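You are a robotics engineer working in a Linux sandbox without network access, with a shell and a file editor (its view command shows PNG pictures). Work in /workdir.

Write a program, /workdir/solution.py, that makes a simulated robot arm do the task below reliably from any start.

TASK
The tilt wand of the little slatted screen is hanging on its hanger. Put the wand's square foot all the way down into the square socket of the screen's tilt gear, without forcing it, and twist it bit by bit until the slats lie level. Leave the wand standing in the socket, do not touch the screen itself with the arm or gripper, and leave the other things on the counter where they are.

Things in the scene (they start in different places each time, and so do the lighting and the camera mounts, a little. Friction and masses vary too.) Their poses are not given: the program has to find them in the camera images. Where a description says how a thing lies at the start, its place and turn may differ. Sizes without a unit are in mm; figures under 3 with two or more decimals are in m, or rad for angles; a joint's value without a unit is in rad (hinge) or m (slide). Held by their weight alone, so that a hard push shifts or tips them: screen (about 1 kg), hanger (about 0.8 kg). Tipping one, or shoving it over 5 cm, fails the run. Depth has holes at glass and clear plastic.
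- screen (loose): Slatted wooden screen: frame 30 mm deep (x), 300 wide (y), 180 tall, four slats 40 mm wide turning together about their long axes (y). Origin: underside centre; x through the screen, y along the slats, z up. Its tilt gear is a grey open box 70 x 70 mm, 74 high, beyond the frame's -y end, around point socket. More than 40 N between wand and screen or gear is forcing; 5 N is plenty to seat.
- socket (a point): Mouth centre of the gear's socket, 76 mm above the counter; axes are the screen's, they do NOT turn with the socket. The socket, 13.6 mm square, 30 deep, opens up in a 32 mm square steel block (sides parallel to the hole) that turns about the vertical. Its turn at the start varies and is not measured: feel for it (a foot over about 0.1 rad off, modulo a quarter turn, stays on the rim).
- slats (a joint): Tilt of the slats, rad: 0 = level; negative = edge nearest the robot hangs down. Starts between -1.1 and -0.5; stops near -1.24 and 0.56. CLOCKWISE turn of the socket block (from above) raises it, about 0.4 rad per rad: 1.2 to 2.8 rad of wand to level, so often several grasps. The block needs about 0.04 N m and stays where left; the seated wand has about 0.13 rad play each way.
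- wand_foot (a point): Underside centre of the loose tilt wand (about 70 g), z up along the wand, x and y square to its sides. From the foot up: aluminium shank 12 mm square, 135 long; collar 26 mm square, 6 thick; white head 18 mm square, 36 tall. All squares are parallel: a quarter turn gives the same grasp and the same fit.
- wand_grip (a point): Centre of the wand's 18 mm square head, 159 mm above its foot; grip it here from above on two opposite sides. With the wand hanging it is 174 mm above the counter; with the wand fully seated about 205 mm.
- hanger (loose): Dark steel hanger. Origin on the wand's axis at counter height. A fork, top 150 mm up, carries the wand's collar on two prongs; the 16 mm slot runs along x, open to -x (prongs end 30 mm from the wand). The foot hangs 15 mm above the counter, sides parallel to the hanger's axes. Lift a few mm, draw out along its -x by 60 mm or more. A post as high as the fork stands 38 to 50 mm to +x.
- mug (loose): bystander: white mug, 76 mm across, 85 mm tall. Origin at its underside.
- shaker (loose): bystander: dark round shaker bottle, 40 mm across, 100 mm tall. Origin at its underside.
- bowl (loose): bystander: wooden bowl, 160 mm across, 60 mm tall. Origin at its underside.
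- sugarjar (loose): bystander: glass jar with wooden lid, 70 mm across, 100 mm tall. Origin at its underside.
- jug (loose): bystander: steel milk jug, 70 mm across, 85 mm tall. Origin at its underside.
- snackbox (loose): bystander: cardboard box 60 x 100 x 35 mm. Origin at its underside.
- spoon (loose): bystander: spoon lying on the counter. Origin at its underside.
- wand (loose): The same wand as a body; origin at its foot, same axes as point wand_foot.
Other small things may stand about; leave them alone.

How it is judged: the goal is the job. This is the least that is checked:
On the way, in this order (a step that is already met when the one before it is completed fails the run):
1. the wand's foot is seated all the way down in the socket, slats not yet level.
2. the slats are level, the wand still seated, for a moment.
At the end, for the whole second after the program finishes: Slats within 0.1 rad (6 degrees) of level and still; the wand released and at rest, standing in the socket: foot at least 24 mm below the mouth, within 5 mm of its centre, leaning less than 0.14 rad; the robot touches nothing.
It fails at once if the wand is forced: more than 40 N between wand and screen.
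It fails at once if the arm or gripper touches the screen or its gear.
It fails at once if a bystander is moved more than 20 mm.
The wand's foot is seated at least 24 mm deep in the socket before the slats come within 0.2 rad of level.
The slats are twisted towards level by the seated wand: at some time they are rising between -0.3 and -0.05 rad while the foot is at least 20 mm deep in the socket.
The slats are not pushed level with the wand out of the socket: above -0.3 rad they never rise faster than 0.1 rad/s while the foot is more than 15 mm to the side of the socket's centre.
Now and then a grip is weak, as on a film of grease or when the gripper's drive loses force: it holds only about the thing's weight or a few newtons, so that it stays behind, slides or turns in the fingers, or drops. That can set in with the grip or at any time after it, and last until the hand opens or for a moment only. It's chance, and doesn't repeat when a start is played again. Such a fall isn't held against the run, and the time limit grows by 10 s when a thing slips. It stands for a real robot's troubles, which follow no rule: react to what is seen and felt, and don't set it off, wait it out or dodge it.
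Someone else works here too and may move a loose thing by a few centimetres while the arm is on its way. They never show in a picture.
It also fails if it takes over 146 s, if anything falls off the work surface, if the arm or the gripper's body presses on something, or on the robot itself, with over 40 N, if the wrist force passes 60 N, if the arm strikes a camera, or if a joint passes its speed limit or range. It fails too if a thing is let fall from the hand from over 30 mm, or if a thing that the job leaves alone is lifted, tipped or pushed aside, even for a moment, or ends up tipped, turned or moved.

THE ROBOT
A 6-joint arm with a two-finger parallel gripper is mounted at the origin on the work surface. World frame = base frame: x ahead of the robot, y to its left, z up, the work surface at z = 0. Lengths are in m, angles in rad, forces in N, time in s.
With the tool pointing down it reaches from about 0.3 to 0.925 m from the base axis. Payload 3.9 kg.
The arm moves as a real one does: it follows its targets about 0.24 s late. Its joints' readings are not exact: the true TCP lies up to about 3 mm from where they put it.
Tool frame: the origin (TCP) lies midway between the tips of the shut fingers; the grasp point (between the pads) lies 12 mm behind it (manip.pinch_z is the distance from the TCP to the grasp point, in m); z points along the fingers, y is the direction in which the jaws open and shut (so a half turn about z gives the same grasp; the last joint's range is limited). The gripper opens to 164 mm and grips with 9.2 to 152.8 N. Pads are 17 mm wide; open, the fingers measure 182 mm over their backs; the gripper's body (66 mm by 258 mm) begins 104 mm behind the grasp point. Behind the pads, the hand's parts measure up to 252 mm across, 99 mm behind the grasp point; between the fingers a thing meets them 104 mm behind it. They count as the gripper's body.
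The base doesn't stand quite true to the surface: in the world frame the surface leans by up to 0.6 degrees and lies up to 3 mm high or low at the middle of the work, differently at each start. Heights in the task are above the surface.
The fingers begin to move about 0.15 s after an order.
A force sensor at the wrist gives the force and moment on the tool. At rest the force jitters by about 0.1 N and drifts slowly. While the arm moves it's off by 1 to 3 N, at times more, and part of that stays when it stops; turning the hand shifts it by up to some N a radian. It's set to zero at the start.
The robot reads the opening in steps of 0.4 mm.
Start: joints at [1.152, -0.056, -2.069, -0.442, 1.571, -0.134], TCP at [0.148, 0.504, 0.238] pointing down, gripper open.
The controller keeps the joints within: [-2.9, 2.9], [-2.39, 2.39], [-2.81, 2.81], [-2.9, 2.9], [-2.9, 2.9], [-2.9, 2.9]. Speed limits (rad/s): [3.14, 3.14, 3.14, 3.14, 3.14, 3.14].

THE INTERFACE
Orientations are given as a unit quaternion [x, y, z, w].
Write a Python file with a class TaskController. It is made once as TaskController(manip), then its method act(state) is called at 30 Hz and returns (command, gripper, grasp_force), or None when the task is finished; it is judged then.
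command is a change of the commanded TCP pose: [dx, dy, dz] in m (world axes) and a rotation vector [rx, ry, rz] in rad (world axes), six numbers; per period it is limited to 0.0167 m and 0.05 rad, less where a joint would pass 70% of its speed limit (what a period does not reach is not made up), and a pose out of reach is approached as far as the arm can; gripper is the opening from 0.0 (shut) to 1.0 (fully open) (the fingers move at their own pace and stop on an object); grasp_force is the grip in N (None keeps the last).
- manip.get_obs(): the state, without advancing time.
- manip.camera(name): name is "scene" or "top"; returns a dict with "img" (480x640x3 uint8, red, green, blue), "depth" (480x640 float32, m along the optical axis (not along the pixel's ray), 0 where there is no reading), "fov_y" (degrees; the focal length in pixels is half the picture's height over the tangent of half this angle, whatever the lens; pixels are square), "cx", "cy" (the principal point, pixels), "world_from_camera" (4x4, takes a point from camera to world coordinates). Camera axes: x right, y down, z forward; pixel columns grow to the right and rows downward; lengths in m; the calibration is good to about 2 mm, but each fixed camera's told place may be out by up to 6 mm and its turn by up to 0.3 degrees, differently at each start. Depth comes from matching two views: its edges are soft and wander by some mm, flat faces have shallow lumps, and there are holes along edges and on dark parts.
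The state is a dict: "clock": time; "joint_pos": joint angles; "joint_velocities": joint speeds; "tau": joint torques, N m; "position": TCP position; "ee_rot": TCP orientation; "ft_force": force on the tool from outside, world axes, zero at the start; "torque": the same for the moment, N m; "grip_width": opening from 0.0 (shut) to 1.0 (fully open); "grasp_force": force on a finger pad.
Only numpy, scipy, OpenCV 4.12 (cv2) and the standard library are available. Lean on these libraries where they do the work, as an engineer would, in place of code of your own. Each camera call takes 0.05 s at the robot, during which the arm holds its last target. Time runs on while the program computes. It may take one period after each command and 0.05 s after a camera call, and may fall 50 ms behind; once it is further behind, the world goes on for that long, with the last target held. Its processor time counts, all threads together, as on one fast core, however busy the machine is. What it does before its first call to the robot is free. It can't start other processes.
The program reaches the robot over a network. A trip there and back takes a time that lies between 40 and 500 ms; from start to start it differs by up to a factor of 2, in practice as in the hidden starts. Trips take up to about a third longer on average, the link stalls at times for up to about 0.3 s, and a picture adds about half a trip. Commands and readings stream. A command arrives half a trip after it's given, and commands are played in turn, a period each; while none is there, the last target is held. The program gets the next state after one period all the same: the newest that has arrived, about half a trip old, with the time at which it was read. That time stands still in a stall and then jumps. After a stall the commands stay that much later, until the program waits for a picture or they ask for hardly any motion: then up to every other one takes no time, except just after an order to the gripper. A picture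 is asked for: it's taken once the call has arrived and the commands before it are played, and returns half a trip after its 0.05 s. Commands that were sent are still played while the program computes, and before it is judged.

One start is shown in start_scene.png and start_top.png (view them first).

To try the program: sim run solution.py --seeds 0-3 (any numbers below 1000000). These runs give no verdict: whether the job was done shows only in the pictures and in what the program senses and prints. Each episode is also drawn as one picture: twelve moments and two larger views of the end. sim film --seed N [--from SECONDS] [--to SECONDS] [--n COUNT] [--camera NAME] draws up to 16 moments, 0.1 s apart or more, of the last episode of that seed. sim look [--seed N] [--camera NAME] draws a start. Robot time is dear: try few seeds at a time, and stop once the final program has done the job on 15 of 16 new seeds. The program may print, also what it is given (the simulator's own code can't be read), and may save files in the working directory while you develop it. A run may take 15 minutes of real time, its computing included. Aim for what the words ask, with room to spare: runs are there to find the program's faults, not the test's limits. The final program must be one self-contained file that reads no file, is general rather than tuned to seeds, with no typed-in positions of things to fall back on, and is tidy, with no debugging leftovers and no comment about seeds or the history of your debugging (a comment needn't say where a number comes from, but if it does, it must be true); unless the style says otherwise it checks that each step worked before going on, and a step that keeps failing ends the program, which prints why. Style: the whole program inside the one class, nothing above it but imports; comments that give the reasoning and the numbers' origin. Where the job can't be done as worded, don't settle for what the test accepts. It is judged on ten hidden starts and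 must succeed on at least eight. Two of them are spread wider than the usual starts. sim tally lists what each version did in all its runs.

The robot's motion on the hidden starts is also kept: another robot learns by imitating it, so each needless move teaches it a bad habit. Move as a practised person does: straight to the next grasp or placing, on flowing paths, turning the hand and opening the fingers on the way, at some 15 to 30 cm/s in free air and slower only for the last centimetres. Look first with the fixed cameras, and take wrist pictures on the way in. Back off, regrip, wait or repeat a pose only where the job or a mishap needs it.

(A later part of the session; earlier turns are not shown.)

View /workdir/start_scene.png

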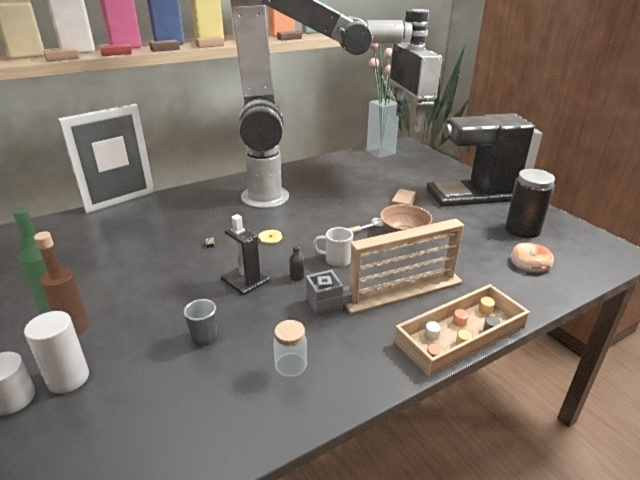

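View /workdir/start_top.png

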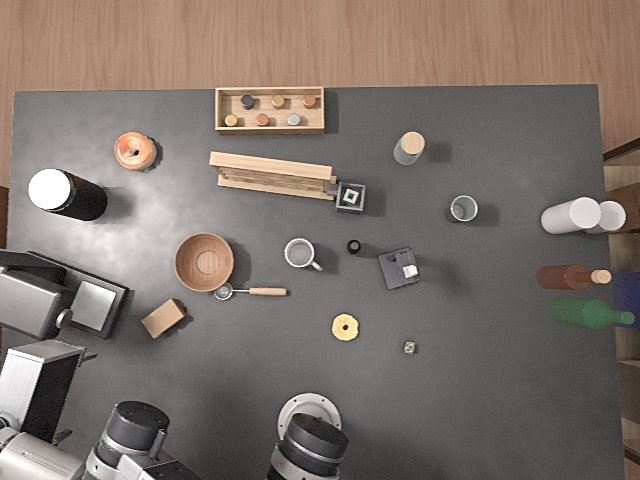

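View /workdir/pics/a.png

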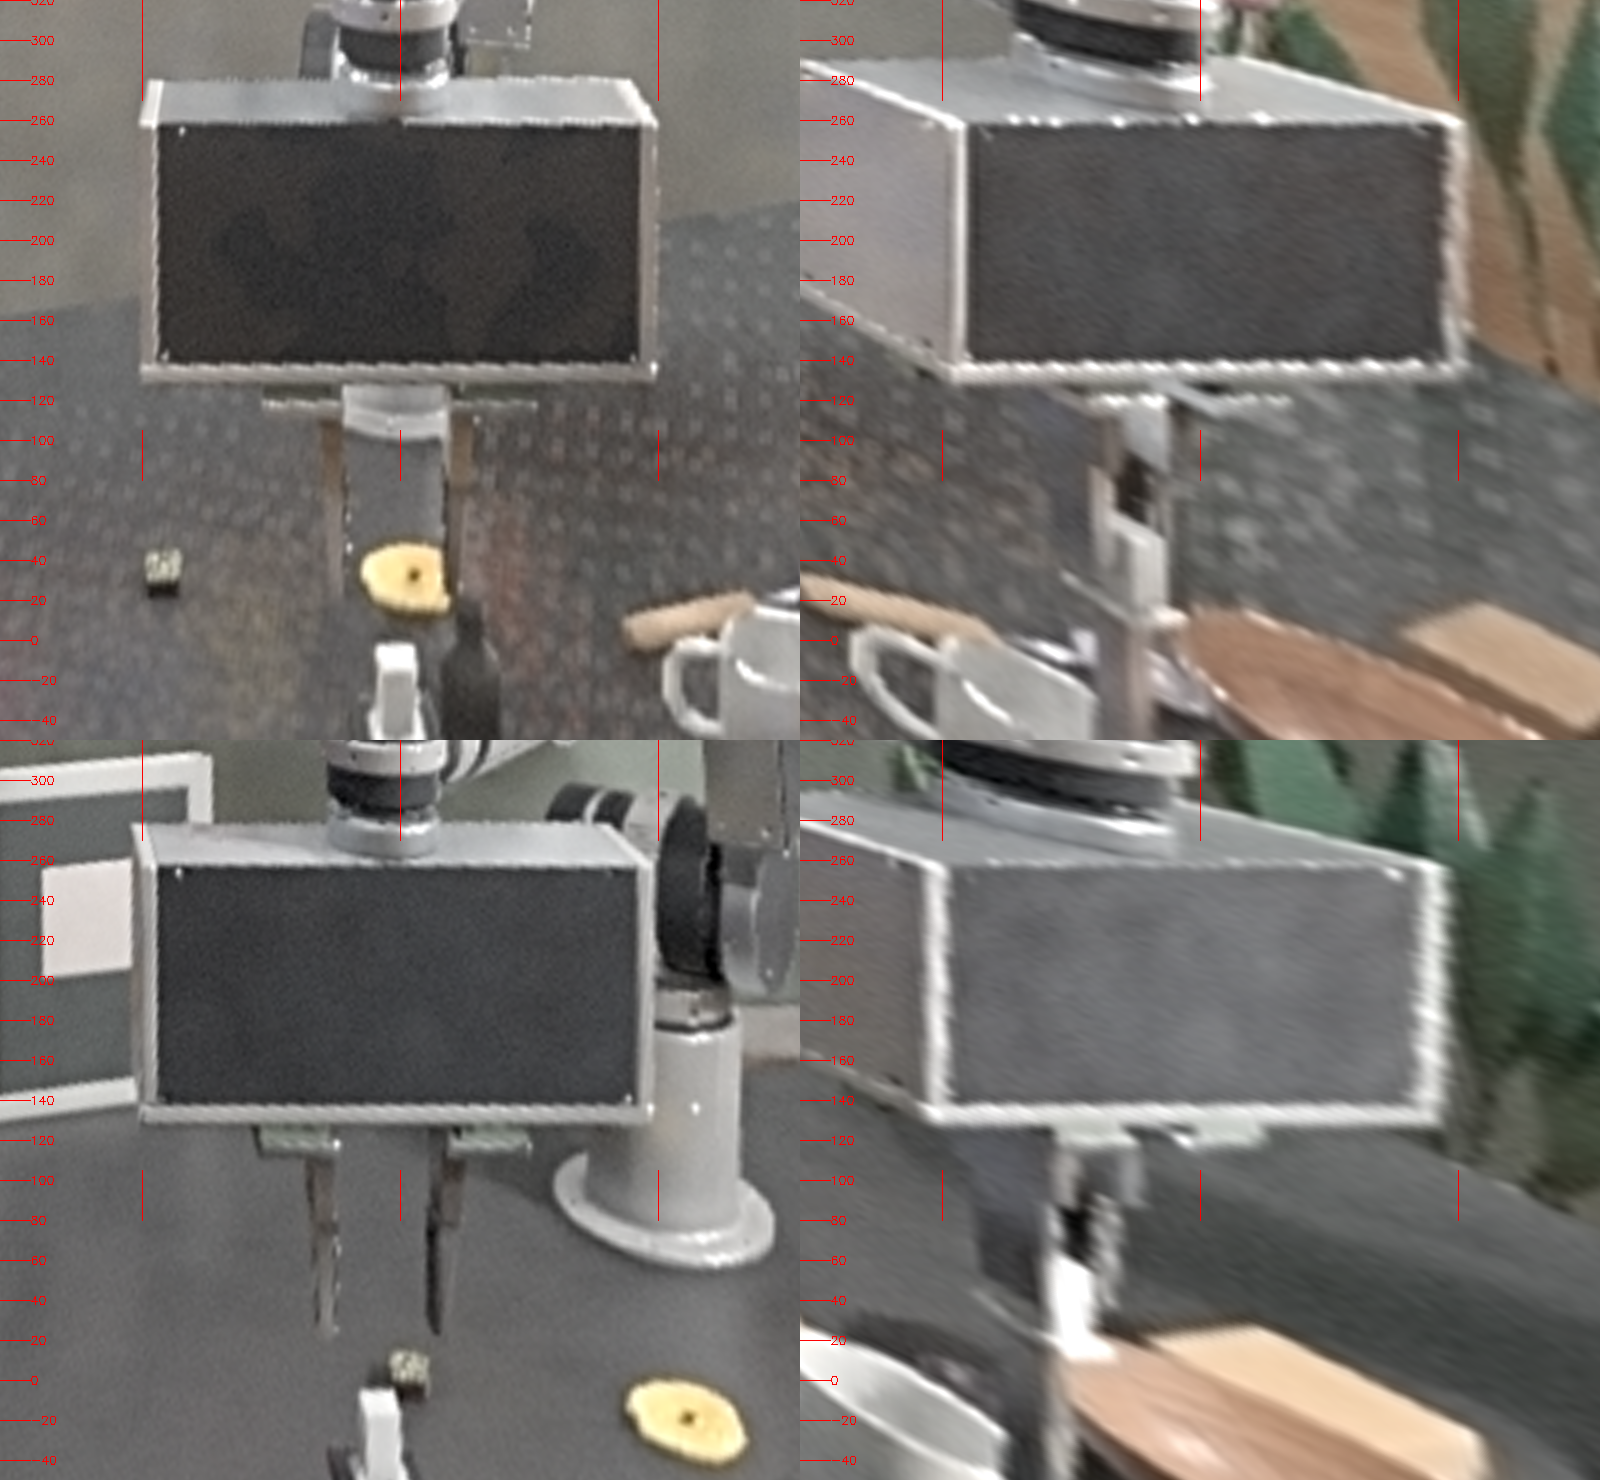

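```bash
cd /workdir; cat > solution.py <<'E'
from types import SimpleNamespace

import cv2
import numpy as np
from scipy.interpolate import BSpline
from scipy.optimize import least_squares
from scipy.spatial.transform import Rotation
from scipy.special import ndtr


class TaskController:
    class Failed(Exception):
        """A step that cannot be completed; the text says why."""

    DT = 1 / 30
    QUARTER = np.pi / 2
    UP = np.array([0., 0., 1.])
    SQUARE = np.array([[1, 1, 0], [-1, 1, 0], [-1, -1, 0], [1, -1, 0]]) / 2
    FLIP = np.diag([1., -1., -1.])

    HANG, MOUTH, DEPTH = .015, .076, .030
    GRIP = .159
    SOCKET_AT = np.array([-.030, -.210, 0.])
    PANEL_X, PANEL_Y, PANEL_Z = .033, .1205, (.133, .252)
    OPEN = .046 / .164
    SQUEEZE = 50.
    STIFF = 7000.
    LEVER = .44

    def __init__(self, manip):
        cv2.setNumThreads(1)
        self.manip = manip
        self.jaws = 1.
        self.steps = self.job()

    def act(self, state):
        self.state = state
        try:
            return next(self.steps), self.jaws, self.SQUEEZE
        except self.Failed as why:
            print('Stopped:', why)
        except StopIteration:
            pass
        return None

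    def note(self, *a):
        pass

    # ------------------------------------------------------------ geometry
    @staticmethod
    def rz(a):
        c, s = np.cos(a), np.sin(a)
        return np.array([[c, -s, 0], [s, c, 0], [0, 0, 1.]])

    @staticmethod
    def ry(a):
        c, s = np.cos(a), np.sin(a)
        return np.array([[c, 0, s], [0, 1., 0], [-s, 0, c]])

    @staticmethod
    def wrap(a, period):
        return (a + period / 2) % period - period / 2

    def tilt_to(self, normal):
        return Rotation.from_rotvec(np.cross(self.UP, normal)).as_matrix()

    def hand(self):
        R = Rotation.from_quat(self.state['ee_rot']).as_matrix() @ self.FLIP
        return self.lean.T @ self.state['position'], self.lean.T @ R

    # ------------------------------------------------------------- cameras
    def picture(self, name):
        raw = self.manip.camera(name)
        self.state = self.manip.get_obs()
        T = raw['world_from_camera']
        rgb = raw['img'].astype(np.float32)
        rgb = cv2.GaussianBlur(rgb, (0, 0), .6)
        return SimpleNamespace(
            R=T[:3, :3], t=T[:3, 3], f=240 / np.tan(np.radians(raw['fov_y']) / 2),
            c=np.array([raw['cx'], raw['cy']]), depth=raw['depth'], rgb=rgb,
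            grey=cv2.cvtColor(rgb, cv2.COLOR_RGB2GRAY))

    def look(self, name='scene'):
        view = self.picture(name)
        view.R, view.t = self.first[name].R, self.first[name].t
        return view

    @staticmethod
    def project(view, P):
        Q = (P - view.t) @ view.R
        return Q[..., :2] / Q[..., 2:] * view.f + view.c

    @staticmethod
    def rays(view, px):
        q = (px - view.c) / view.f
        return q @ view.R[:, :2].T + view.R[:, 2]

    def at_height(self, view, px, z):
        d = self.rays(view, px)
        return view.t + d * (z - view.t[2]) / d[..., 2:]

    def points(self, view, where):
        r, c = np.nonzero(where & (view.depth > 0))
        return view.t + self.rays(view, np.c_[c, r]) * view.depth[r, c, None], (r, c)

    def sample(self, view, image, P):
        uv = self.project(view, P).astype(np.float32)
        return cv2.remap(image, uv[..., 0], uv[..., 1], cv2.INTER_LINEAR)

    def region(self, view, P, pad=0):
        m = np.zeros(view.depth.shape, np.uint8)
        cv2.fillConvexPoly(m, cv2.convexHull(np.round(self.project(view, P)).astype(np.int32)), 1)
        return cv2.dilate(m, np.ones((2 * pad + 1,) * 2, np.uint8)) > 0

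    def set_on_counter(self, view):
        sparse = np.zeros(view.depth.shape, bool)
        sparse[::3, ::3] = True
        P, _ = self.points(view, sparse)
        P = P[(abs(P[:, 2]) < .03) & (P[:, 0] > .15) & (np.hypot(P[:, 0], P[:, 1]) < .9)]
        A = np.c_[P[:, :2], np.ones(len(P))]
        k = np.array([0, 0, np.median(P[:, 2])])
        for band in (.012, .008, .005, .004, .004):
            on = abs(A @ k - P[:, 2]) < band
            k = np.linalg.lstsq(A[on], P[on, 2], rcond=None)[0]
        normal = np.r_[-k[:2], 1]
        L = self.tilt_to(normal)
        view.R, view.t = L.T @ view.R, L.T @ (view.t - k[2] * self.UP)
        return normal

    @staticmethod
    def cover(px, corners):
        edge = corners[[1, 2, 3, 0]] - corners
        n = edge[:, ::-1] * [-1, 1] / (np.hypot(*edge.T)[:, None] + 1e-9)
        n *= np.sign(((corners.mean(0) - corners) * n).sum())
        return ndtr((px @ n.T - (corners * n).sum(1)) / .8).prod(1)

    def faces(self, view, px, origin, R, side, z0, z1):
        lo, hi = (origin + (self.SQUARE * side + z * self.UP) @ R.T for z in (z0, z1))
        a, b = self.project(view, lo), self.project(view, hi)
        out = [self.cover(px, b)]
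        for i, j in ((0, 1), (1, 2), (2, 3), (3, 0)):
            mid = (lo[i] + lo[j]) / 2
            if (mid - lo.mean(0)) @ (view.t - mid) > 0:
                out.append(self.cover(px, np.array([a[i], a[j], b[j], b[i]])))
        return out

    @staticmethod
    def misfit(layers, seen):
        B = np.column_stack(layers)
        return B @ np.linalg.solve(B.T @ B + 1e-3 * np.eye(B.shape[1]), B.T @ seen) - seen

    @staticmethod
    def refine(residual, start, scale):
        return least_squares(residual, start, x_scale=scale, xtol=1e-3, ftol=1e-3, max_nfev=15)

    # ------------------------------------------------------- finding things
    def tall_things(self, view):
        P, at = self.points(view, view.depth < view.t[2] - .05)
        cloud = np.zeros(view.depth.shape + (3,))
        cloud[at] = P
        tall = ((cloud[..., 2] > .125) & (cloud[..., 2] < .23)).astype(np.uint8)
        count, label, stats, _ = cv2.connectedComponentsWithStats(
            cv2.morphologyEx(tall, cv2.MORPH_CLOSE, np.ones((3, 3))))
        for k in range(1, count):
            if 100 < stats[k, cv2.CC_STAT_AREA] < 5000:
                r, c = np.nonzero(label == k)
                P = cloud[r, c]
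                height = np.median(P[:, 2])
                top = P[abs(P[:, 2] - height) < .012, :2]
                if len(top) > 50:
                    spread, axes = np.linalg.eigh(np.cov(top.T))
                    width, length = np.sqrt(12 * abs(spread))
                    yield SimpleNamespace(centre=np.r_[top.mean(0), 0], height=height, width=width,
                                          length=length, along=axes[:, 1], px=np.c_[c, r],
                                          grey=view.grey[r, c])

    def find_hanger(self, view, things):
        found = []
        for t in things:
            dark, light = np.percentile(t.grey, [40, 95])
            if abs(t.height - .15) < .012 and .045 < t.length < .12 and t.width < .07 and light > 1.3 * dark:
                white = t.px[t.grey > (dark + light) / 2].mean(0)
                foot = self.at_height(view, white, self.HANG + .155) - .155 * self.UP
                dx, dy, _ = t.centre - foot
                foot, yaw, error = self.fit_head(view, foot, np.arctan2(dy, dx))
                dx, dy, _ = t.centre - foot
                toward = np.arctan2(dy, dx)
                found.append((error, foot, toward + self.wrap(yaw - toward, self.QUARTER)))
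        error, foot, yaw = min(found, key=lambda f: f[0], default=(1, None, None))
        self.note('hanger', error, foot, yaw)
        return (foot, yaw) if error < .42 else None

    def find_screen(self, view, things):
        for t in things:
            if abs(t.height - .178) < .012 and abs(t.length - .3) < .04 and t.width < .05:
                y = t.along * np.sign(t.along[1])
                yaw = np.arctan2(-y[0], y[1])
                guess = t.centre + self.rz(yaw) @ self.SOCKET_AT + self.MOUTH * self.UP
                gear = self.find_gear(view, guess, yaw, .025)
                if gear:
                    return gear
        return None

    def find_gear(self, view, guess, yaw, reach, hidden=None):
        grid = np.arange(-reach - .04, reach + .0401, .002)
        plan = np.stack(np.meshgrid(grid, grid, [0.], indexing='ij'), -1)[:, :, 0]
        ring = np.maximum(*np.meshgrid(*[abs(np.arange(-40, 41, 2))] * 2))
        rim = cv2.GaussianBlur(((ring > 28) & (ring < 36)).astype(np.float32), (0, 0), 1)
        use = (ring > 20).astype(np.float32)
        best = (-1,)
        for a in yaw + np.array([0, -.15, .15, -.3, .3]):
            P = guess + plan @ self.rz(a).T
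            score = cv2.matchTemplate(self.sample(view, view.grey, P), rim, cv2.TM_CCOEFF_NORMED, mask=use)
            score = np.nan_to_num(score, posinf=0)
            i, j = np.unravel_index(score.argmax(), score.shape)
            if score[i, j] > best[0]:
                best = score[i, j], P[i + 20, j + 20], a
        _, centre, yaw = best
        inside = self.region(view, centre + self.SQUARE * .078 @ self.rz(yaw).T)
        r, c = np.nonzero(inside if hidden is None else inside & ~hidden)
        px, seen = np.c_[c, r].astype(float), view.grey[r, c]
        u, v = (px - px.mean(0)).T / 20

        def residual(p):
            o = centre + [p[0], p[1], 0]
            box, well, block, hole = (
                self.cover(px, self.project(view, o + self.SQUARE * side @ self.rz(a).T + z * self.UP))
                for side, z, a in ((.071, -.002, p[2]), (.057, -.002, p[2]), (.033, 0, p[3]), (.0136, 0, p[3])))
            out, moat = 1 - box, well - block
            return self.misfit([out, out * u, out * v, box, moat, moat * u, moat * v, block, hole], seen)

        turn = min(np.arange(0, self.QUARTER, .2), key=lambda a: np.std(residual([0, 0, yaw, a])))
        fit = self.refine(residual, [0, 0, yaw, turn], [.001, .001, .03, .05])
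        error = np.std(fit.fun) / np.std(seen)
        self.note('gear', best[0], error, centre + [*fit.x[:2], 0], fit.x[2:])
        if best[0] < .4 or error > .75:
            return None
        return SimpleNamespace(mouth=centre + [*fit.x[:2], 0], yaw=fit.x[2], turn=fit.x[3])

    def fit_head(self, view, foot, yaw):
        outline = np.vstack([self.SQUARE * .026 + .135 * self.UP, self.SQUARE * .018 + .177 * self.UP])
        r, c = np.nonzero(self.region(view, foot + outline @ self.rz(yaw).T, 3))
        px, seen = np.c_[c, r].astype(float), view.grey[r, c]
        u, v = (px - px.mean(0)).T / 20

        def residual(p):
            o, R = foot + [p[0], p[1], 0], self.rz(p[2])
            collar = self.faces(view, px, o, R, .026, .135, .141)
            head = self.faces(view, px, o, R, .018, .141, .177)
            clear = 1 - np.minimum(sum(head), 1)
            back = clear * (1 - np.minimum(sum(collar), 1))
            return self.misfit([back, back * u, back * v, collar[0] * clear, sum(collar[1:]) * clear] + head, seen)

        yaw = min(yaw + np.array([0, -.25, .25]), key=lambda a: np.std(residual([0, 0, a])))
        fit = self.refine(residual, [0, 0, yaw], [.001, .001, .05])
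        return foot + [*fit.x[:2], 0], fit.x[2], np.std(fit.fun) / np.std(seen)

    def find_head(self, view, foot, yaw, reach):
        white = view.rgb.min(2)
        spot = cv2.GaussianBlur(white, (0, 0), 3, sigmaY=5) - cv2.GaussianBlur(white, (0, 0), 8)
        middle = foot + .156 * self.UP
        near = self.region(view, middle + self.SQUARE * 2 * reach)
        r, c = np.nonzero(near & (spot == cv2.dilate(spot, np.ones((7, 7)))) & (spot > 10))
        found = []
        for k in np.argsort(-spot[r, c])[:3]:
            guess = self.at_height(view, np.array([c[k], r[k]]), middle[2]) - .156 * self.UP
            found.append(self.fit_head(view, self.fit_head(view, guess, yaw)[0], yaw))
            self.note('head', found[-1])
            if found[-1][2] < .36:
                break
        foot, yaw, error = min(found, key=lambda f: f[2], default=(None, None, 1))
        return (foot, yaw) if error < .45 else None

    def sight_hand(self, view):
        tcp, R = self.hand()
        side = np.sign((view.t - tcp) @ R[:, 0])
        z0, z1 = self.PANEL_Z
        inner = [[side * self.PANEL_X, y, z] for y in (-.095, .095) for z in (z0 + .025, z1 - .025)]
        P, _ = self.points(view, self.region(view, tcp + self.shift + inner @ R.T))
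        x = (P - tcp) @ R[:, 0]
        x = x[abs(x - side * self.PANEL_X) < .03]
        if len(x) < 100:
            return False
        x = np.mean(np.sort(x)[len(x) // 5:-len(x) // 5])
        step = .0005
        ys, zs = np.arange(-.15, .15, step), np.arange(z0 - .03, z1 + .03, step)
        grid = np.stack(np.meshgrid([x], ys, zs, indexing='ij'), -1)[0]
        face = self.sample(view, view.grey, tcp + grid @ R.T)
        offset = []
        for profile, along, width in ((face[:, 100:-100].mean(1), ys, 2 * self.PANEL_Y),
                                      (face[100:-100].mean(0), zs, z1 - z0)):
            slope = cv2.GaussianBlur(np.gradient(np.log(profile + 20))[None], (0, 0), 2)[0]
            n = round(width / step)
            first = np.argmax(np.minimum(-slope[:-n], slope[n:]))
            edges = []
            for k, sign in ((first, -1), (first + n, 1)):
                near = np.arange(max(k - 6, 0), min(k + 7, len(slope)))
                w = np.maximum(sign * slope[near] - .5 * (sign * slope[near]).max(), 0)
                if w.sum() == 0:
                    return False
                edges.append(along[near] @ w / w.sum())
            offset.append(np.mean(edges) - along.mean())
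            self.note('panel size', np.diff(edges))
            if abs(edges[1] - edges[0] - width) > .005:
                return False
        self.shift = R @ [x - side * self.PANEL_X, *offset]
        self.note('shift', self.shift)
        return True

    # -------------------------------------------------------------- moving
    def command(self, pos, yaw=None, pitch=None):
        self.yaw = self.yaw if yaw is None else yaw
        self.pitch = self.pitch if pitch is None else pitch
        R = self.lean @ self.rz(self.yaw) @ self.ry(self.pitch) @ self.FLIP
        turn = Rotation.from_matrix(R @ self.sent.T).as_rotvec()
        move = self.lean @ (pos - self.pos)
        self.pos, self.sent = np.array(pos), R
        return np.r_[move, turn]

    def pause(self, seconds):
        for _ in range(round(seconds / self.DT)):
            yield np.zeros(6)

    def glide(self, way, yaw=None, pitch=None, speed=.27, turning=(0, 1)):
        way = np.vstack([self.pos, way])
        degree = min(len(way) - 1, 2)
        knots = np.r_[[0] * degree, np.linspace(0, 1, len(way) - degree + 1), [1] * degree]
        curve = BSpline(knots, way, degree)(np.linspace(0, 1, 300))
        arc = np.r_[0, np.cumsum(np.linalg.norm(np.diff(curve, axis=0), axis=1) + 1e-9)]
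        start = np.array([self.yaw, self.pitch])
        change = np.array([self.yaw if yaw is None else yaw, self.pitch if pitch is None else pitch]) - start
        cruise = max(arc[-1] / speed, 1.5 * np.linalg.norm(change) / (turning[1] - turning[0]) / 1.25)
        ramp = min(.8, .3 + 2.2 * np.sqrt(arc[-1]))
        total = max(cruise, ramp) + ramp
        t = np.arange(self.DT / 2, total, self.DT)
        pace = np.sin(self.QUARTER * np.clip(np.minimum(t, total - t) / ramp, 0, 1)) ** 2
        for done in np.cumsum(pace) / pace.sum():
            s = np.clip((done - turning[0]) / (turning[1] - turning[0]), 0, 1)
            pos = np.array([np.interp(done * arc[-1], arc, axis) for axis in curve.T])
            yield self.command(pos, *(start + change * s * s * (3 - 2 * s)))

    def last_joint(self, pos, yaw):
        return np.arctan2(pos[1], pos[0]) - np.arcsin(.07 / np.hypot(pos[0], pos[1])) - yaw

    def facing(self, pos, yaw):
        dx, dy, _ = self.first['scene'].t - pos
        return abs(self.wrap(yaw - np.arctan2(dy, dx), np.pi))

    def tare(self):
        self.zero = self.state['ft_force'], self.state['torque']

    def load(self):
        m = self.state['torque'] - self.zero[1]
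        return np.array([-m[1] / self.LEVER, m[0] / self.LEVER, (self.state['ft_force'] - self.zero[0])[2]])

    def gap(self):
        return self.state['grip_width'] * .164

    def rest_and_look(self):
        yield from self.pause(.4)
        view = self.look()
        yield from self.pause(self.DT)
        return view

    # ------------------------------------------------------------- the job
    def job(self):
        self.survey()
        yield from self.take_wand()
        yield from self.carry()
        yield from self.seat()
        yield from self.level()

    def survey(self):
        self.first = {name: self.picture(name) for name in ('top', 'scene')}
        self.lean = self.tilt_to(np.mean([self.set_on_counter(v) for v in self.first.values()], 0))
        top, scene = self.first['top'], self.first['scene']
        things = list(self.tall_things(top))
        self.hanger, self.gear = self.find_hanger(top, things), self.find_screen(top, things)
        self.gear_top = self.gear
        self.gear = self.find_gear(scene, self.gear.mouth, self.gear.yaw, .03)
        self.gear_first = self.gear
        self.shift = np.zeros(3)
        self.pos, R = self.hand()
        self.sent = self.lean @ R @ self.FLIP
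        self.yaw, self.pitch = np.arctan2(R[1, 0], R[0, 0]), 0.

    def take_wand(self):
        foot, slot = self.hanger
        reach = (self.GRIP - self.manip.pinch_z) * self.UP
        yaw = min((slot + k * self.QUARTER for k in range(-4, 5)),
                  key=lambda a: self.facing(foot, a) + .1 * abs(a - self.yaw))
        above = foot + reach + .055 * self.UP
        mid = (self.pos + above) / 2
        mid = np.r_[mid[:2] * max(1, .45 / np.hypot(*mid[:2])), .3]
        self.jaws = self.OPEN
        yield from self.glide([mid, above + .06 * self.UP, above], yaw)
        view = yield from self.rest_and_look()
        self.sight_hand(view)
        foot, seen = self.find_head(view, foot, slot, .06)
        tcp, _ = self.hand()
        goal = self.pos + foot + reach - self.shift - tcp
        self.tare()
        yield from self.glide([goal + .03 * self.UP, goal], speed=.1)
        self.jaws = 0.
        yield from self.pause(1.3)
        tcp, R = self.hand()
        self.held = R.T @ (foot - self.shift - tcp)
        self.note('held', self.held, self.gap(), self.load())
        self.held[1] = 0

    def carry(self):
        _, slot = self.hanger
        mouth = self.gear.mouth - self.shift
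        options = [self.gear_top.turn + k * self.QUARTER for k in range(-4, 5)]
        options = [a for a in options if self.facing(mouth, a) < 1.05 and abs(self.last_joint(mouth, a)) < 2.75]
        yaw = min(options, key=lambda a: self.last_joint(mouth, a))
        above = mouth + .025 * self.UP - self.rz(yaw) @ self.held
        out = -self.rz(slot)[:, 0]
        high = self.pos[2] + .125
        yield from self.glide([self.pos + .06 * self.UP, np.r_[(self.pos + .08 * out)[:2], high - .02],
                               np.r_[(self.pos + .07 * out)[:2] * .6 + above[:2] * .4, high + .01], np.r_[above[:2], high], above],
                              yaw, speed=.22, turning=(.22, .97))

    def seat(self):
        view = yield from self.rest_and_look()
        self.sight_hand(view)
        tcp, R = self.hand()
        foot = tcp + self.shift + R @ self.held
        shank = np.vstack([self.SQUARE * .013, self.SQUARE * .013 + .1 * self.UP])
        self.gear = self.find_gear(view, self.gear.mouth, self.gear.yaw, .06, self.region(view, foot + shank @ R.T, 2))
        rim = self.pos + self.gear.mouth - foot
        self.rim_seen = tcp + self.gear.mouth - foot
        self.tare()
        yield from self.glide([rim + .012 * self.UP, rim + .003 * self.UP], speed=.05)
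        touched = yield from self.feel_down(rim[2] - .004)
        self.note('rim', touched, self.hand()[0] - self.rim_seen)
        top = rim[2]
        if touched:
            top = self.pos[2]
            found = yield from self.search_hole(.006)
            self.note('found', found, self.hand()[0] - self.rim_seen)
            if not found:
                raise self.Failed('no hole')
        touched = yield from self.feel_down(top - self.DEPTH - .005, quick_to=top - self.DEPTH + .003)
        self.note('bottom', touched, self.hand()[0] - self.rim_seen, self.load())

    def comply(self):
        side = self.load() * [1, 1, 0]
        return np.clip(side * .0004, -.003, .003) * self.DT

    def feel_down(self, lowest, quick_to=np.inf):
        waited = 0
        while waited < 1:
            if self.load()[2] > 2.5:
                yield self.command(np.r_[self.pos[:2], self.hand()[0][2] - .0002 + self.droop])
                return True
            speed = np.clip(3 * (self.pos[2] - quick_to), .002, .02)
            drop = min(speed * self.DT, self.pos[2] - lowest)
            waited += self.DT * (drop <= 1e-9)
            yield self.command(self.pos + self.comply() - drop * self.UP)
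        return False

    droop = 0

    def search_hole(self, radius):
        centre, top = self.pos.copy(), self.hand()[0][2]
        pitch, angle, light, t = .0011, 0., 0, 0
        while True:
            r = pitch * angle / (2 * np.pi)
            if r > radius:
                return False
            t += self.DT
            force = self.load()[2]
            light = light + 1 if force < 1 and t > .5 else 0
            if light == 1:
                spot = self.hand()[0]
            if light >= 4 and self.hand()[0][2] < top - .0004:
                yield from self.glide([np.r_[spot[:2], self.pos[2] - .001]])
                return True
            angle += self.DT * .005 / max(r, .001)
            z = self.pos[2] + .7 * (force - 5) / self.STIFF * self.DT
            yield self.command(np.r_[centre[:2] + r * np.array([np.cos(angle), np.sin(angle)]), z])

    def twist(self, angle):
        n = int((abs(angle) / .8 + .5) / self.DT)
        t = (np.arange(n) + .5) * self.DT
        pace = np.sin(self.QUARTER * np.clip(np.minimum(t, n * self.DT - t) / .5, 0, 1)) ** 2
        for step in pace / pace.sum() * angle:
            axis = self.pos + self.rz(self.yaw) @ self.held
            yield self.command(axis - self.rz(self.yaw - step) @ self.held + self.comply(), self.yaw - step)

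    def level(self):
        yield from self.pause(.1)
E
cat > dev/wrap.py <<'E'

import pickle, time, os
Base=TaskController
class Rec:
    def __init__(s,m,o): s.m=m; s.o=o; s.pinch_z=m.pinch_z
    def get_obs(s): return s.m.get_obs()
    def camera(s,n):
        c=s.m.camera(n); s.o.pics.append(dict(name=n,raw=c,st=s.m.get_obs(),tag=s.o.tag(),vars={k:v for k,v in s.o.__dict__.items() if isinstance(v,(np.ndarray,float,int,tuple))})); return c
class Logged(Base):
    def __init__(s,m):
        s.pics=[]; s.log=[]; s.notes=[]
        super().__init__(Rec(m,s))
    def tag(s):
        import sys
        f=sys._getframe(); n=[]
        while f: n.append(f.f_code.co_name); f=f.f_back
        return '/'.join(reversed(n[2:n.index('act')]))
    def note(s,*a):
        s.notes.append((s.state['clock'],)+a)
        def fmt(x):
            if isinstance(x,np.ndarray): return np.array2string(x,precision=4,suppress_small=True)
            if isinstance(x,(float,np.floating)): return '%.4g'%x
            if isinstance(x,(tuple,list)): return '('+' '.join(fmt(y) for y in x)+')'
            return str(x)
        if a[0] not in QUIET: print('%.1f'%s.state['clock'],*[fmt(x) for x in a])
    def act(s,st):
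        try: r=super().act(st)
        except Exception:
            import traceback; print(traceback.format_exc()); r=None
        g=s.steps; n=[]
        while g is not None and hasattr(g,'gi_code'): n.append(g.gi_code.co_name); g=g.gi_yieldfrom
        if r is not None: s.log.append(('/'.join(n),s.pos.copy(),s.yaw,st,r))
        else:
            key='%d'%(abs(s.pics[0]['raw']['world_from_camera'][0,3])*1e6%1e5); print('key',key)
            pickle.dump(dict(log=s.log,pics=s.pics,notes=s.notes),open('/workdir/data/%s_%s.pkl'%(NAME,key),'wb'))
        return r
QUIET=(); NAME='r'
TaskController=Logged
E
cat > dev/x2.py <<'E'
NAME='x2'
class TaskController(Logged):
    def level(s):
        yield from s.glide([s.pos+[0,0,.001]])
        yield from s.pause(.6)
        s.note('seated',s.hand()[0]-s.rim_seen,s.load())
        c=s.pos.copy(); mid=[]
        for ax in (0,1):
            d=s.rz(s.yaw)[:,ax]; P=[]
            for sg in (1,-1):
                yield from s.glide([c+sg*.002*d]); yield from s.pause(.9)
                P.append(((s.hand()[0]-s.rim_seen)@d*1e3,s.load()@d))
            s.note('probe',ax,P)
        yield from s.glide([c])
        for i in range(20):
            yield from s.rest_and_look()
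            mz=s.state['torque'][2]-s.zero[1][2]
            s.note('tw',s.yaw,s.state['joint_pos'][5],mz,s.load(),s.pos-c)
            if s.state['joint_pos'][5]>2.55 or mz>.15: break
            yield from s.twist(.25)
E
cat solution.py dev/wrap.py dev/x2.py > dev/run_x2.py; time sim run dev/run_x2.py --seeds 6-8
```

```text
seed 6: stopped at 8.20 s: the force at the wrist passed 60 N (8.2 s, 0.17 s of it while the program computed)
  peaks (forces smoothed over 0.04 s; joint_speed as a share of its limit): {'wrist_N': 61.21, 'joint_speed': 0.21}
  printed:
    0.9 hanger 0.1782 [ 0.563  -0.3412  0.015 ] -0.06108
    0.9 gear 0.9046 0.2505 [ 0.4984 -0.1489  0.076 ] [-0.0184 -0.0909]
    0.9 gear 0.6535 0.268 [ 0.5008 -0.147   0.076 ] [-0.0171  1.4313]
    6.5 panel size [0.2407]
    6.5 panel size [0.1185]
    6.5 shift [-0.0021  0.0025 -0.002 ]
    6.5 head ([ 0.541  -0.3314  0.015 ] -0.3135 0.7407)
    6.5 head ([ 0.5735 -0.2885  0.015 ] -0.2731 0.4377)
seed 7: ran (7.73 s, 0.23 s of it while the program computed)
  peaks (forces smoothed over 0.04 s; joint_speed as a share of its limit): {'wrist_N': 1.43, 'joint_speed': 0.21}
  printed:
    1.0 hanger 0.2869 [ 0.5224 -0.24    0.015 ] 0.04774
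    1.0 gear 0.7805 0.4242 [0.5889 0.0547 0.076 ] [-0.0688  0.2528]
    1.0 gear 0.7287 0.4869 [0.5935 0.0558 0.076 ] [-0.0615  0.2675]
    6.1 panel size [0.2386]
    6.1 panel size [0.1181]
    6.1 shift [-0.0021  0.0039 -0.0003]
    6.1 head ([ 0.5039 -0.2108  0.015 ] 0.5577 0.6937)
    6.1 head ([ 0.5398 -0.2435  0.015 ] 0.2358 0.563)
    Traceback (most recent call last):
      File "/workdir/dev/run_x2.py", line 520, in act
        try: r=super().act(st)
               ~~~~~~~~~~~^^^^
      File "/workdir/dev/run_x2.py", line 39, in act
        return next(self.steps), self.jaws, self.SQUEEZE
               ~~~~^^^^^^^^^^^^
      File "/workdir/dev/run_x2.py", line 368, in job
        yield from self.take_wand()
      File "/workdir/dev/run_x2.py", line 399, in take_wand
        foot, seen = self.find_head(view, foot, slot, .06)
        ^^^^^^^^^^
    TypeError: cannot unpack non-iterable NoneType object
    
    key 51972
seed 8: ran (8.36 s, 0.13 s of it while the program computed)
  peaks (forces smoothed over 0.04 s; joint_speed as a share of its limit): {'wrist_N': 1.5, 'joint_speed': 0.21}
  printed:
    1.4 hanger 0.2308 [ 0.4366 -0.2553  0.015 ] -0.013
    1.4 gear 0.8829 0.321 [ 0.66   -0.1393  0.076 ] [-0.0375  0.6923]
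    1.4 gear 0.8685 0.2877 [ 0.6712 -0.1406  0.076 ] [-0.031   0.7373]
    6.7 panel size [0.2385]
    6.7 panel size [0.1183]
    6.7 shift [ 0.0051  0.0015 -0.0009]
    6.7 head ([ 0.4285 -0.2482  0.015 ] -0.3372 0.5663)
    Traceback (most recent call last):
      File "/workdir/dev/run_x2.py", line 520, in act
        try: r=super().act(st)
               ~~~~~~~~~~~^^^^
      File "/workdir/dev/run_x2.py", line 39, in act
        return next(self.steps), self.jaws, self.SQUEEZE
               ~~~~^^^^^^^^^^^^
      File "/workdir/dev/run_x2.py", line 368, in job
        yield from self.take_wand()
      File "/workdir/dev/run_x2.py", line 399, in take_wand
        foot, seen = self.find_head(view, foot, slot, .06)
        ^^^^^^^^^^
    TypeError: cannot unpack non-iterable NoneType object
    
    key 97484
seed 6 drawn, picture: /workdir/pics/film_9_6.png
seed 7 drawn, picture: /workdir/pics/film_9_7.png
seed 8 drawn, picture: /workdir/pics/film_9_8.png
3 run

real	0m17.884s
user	0m0.033s
sys	0m0.016s
```

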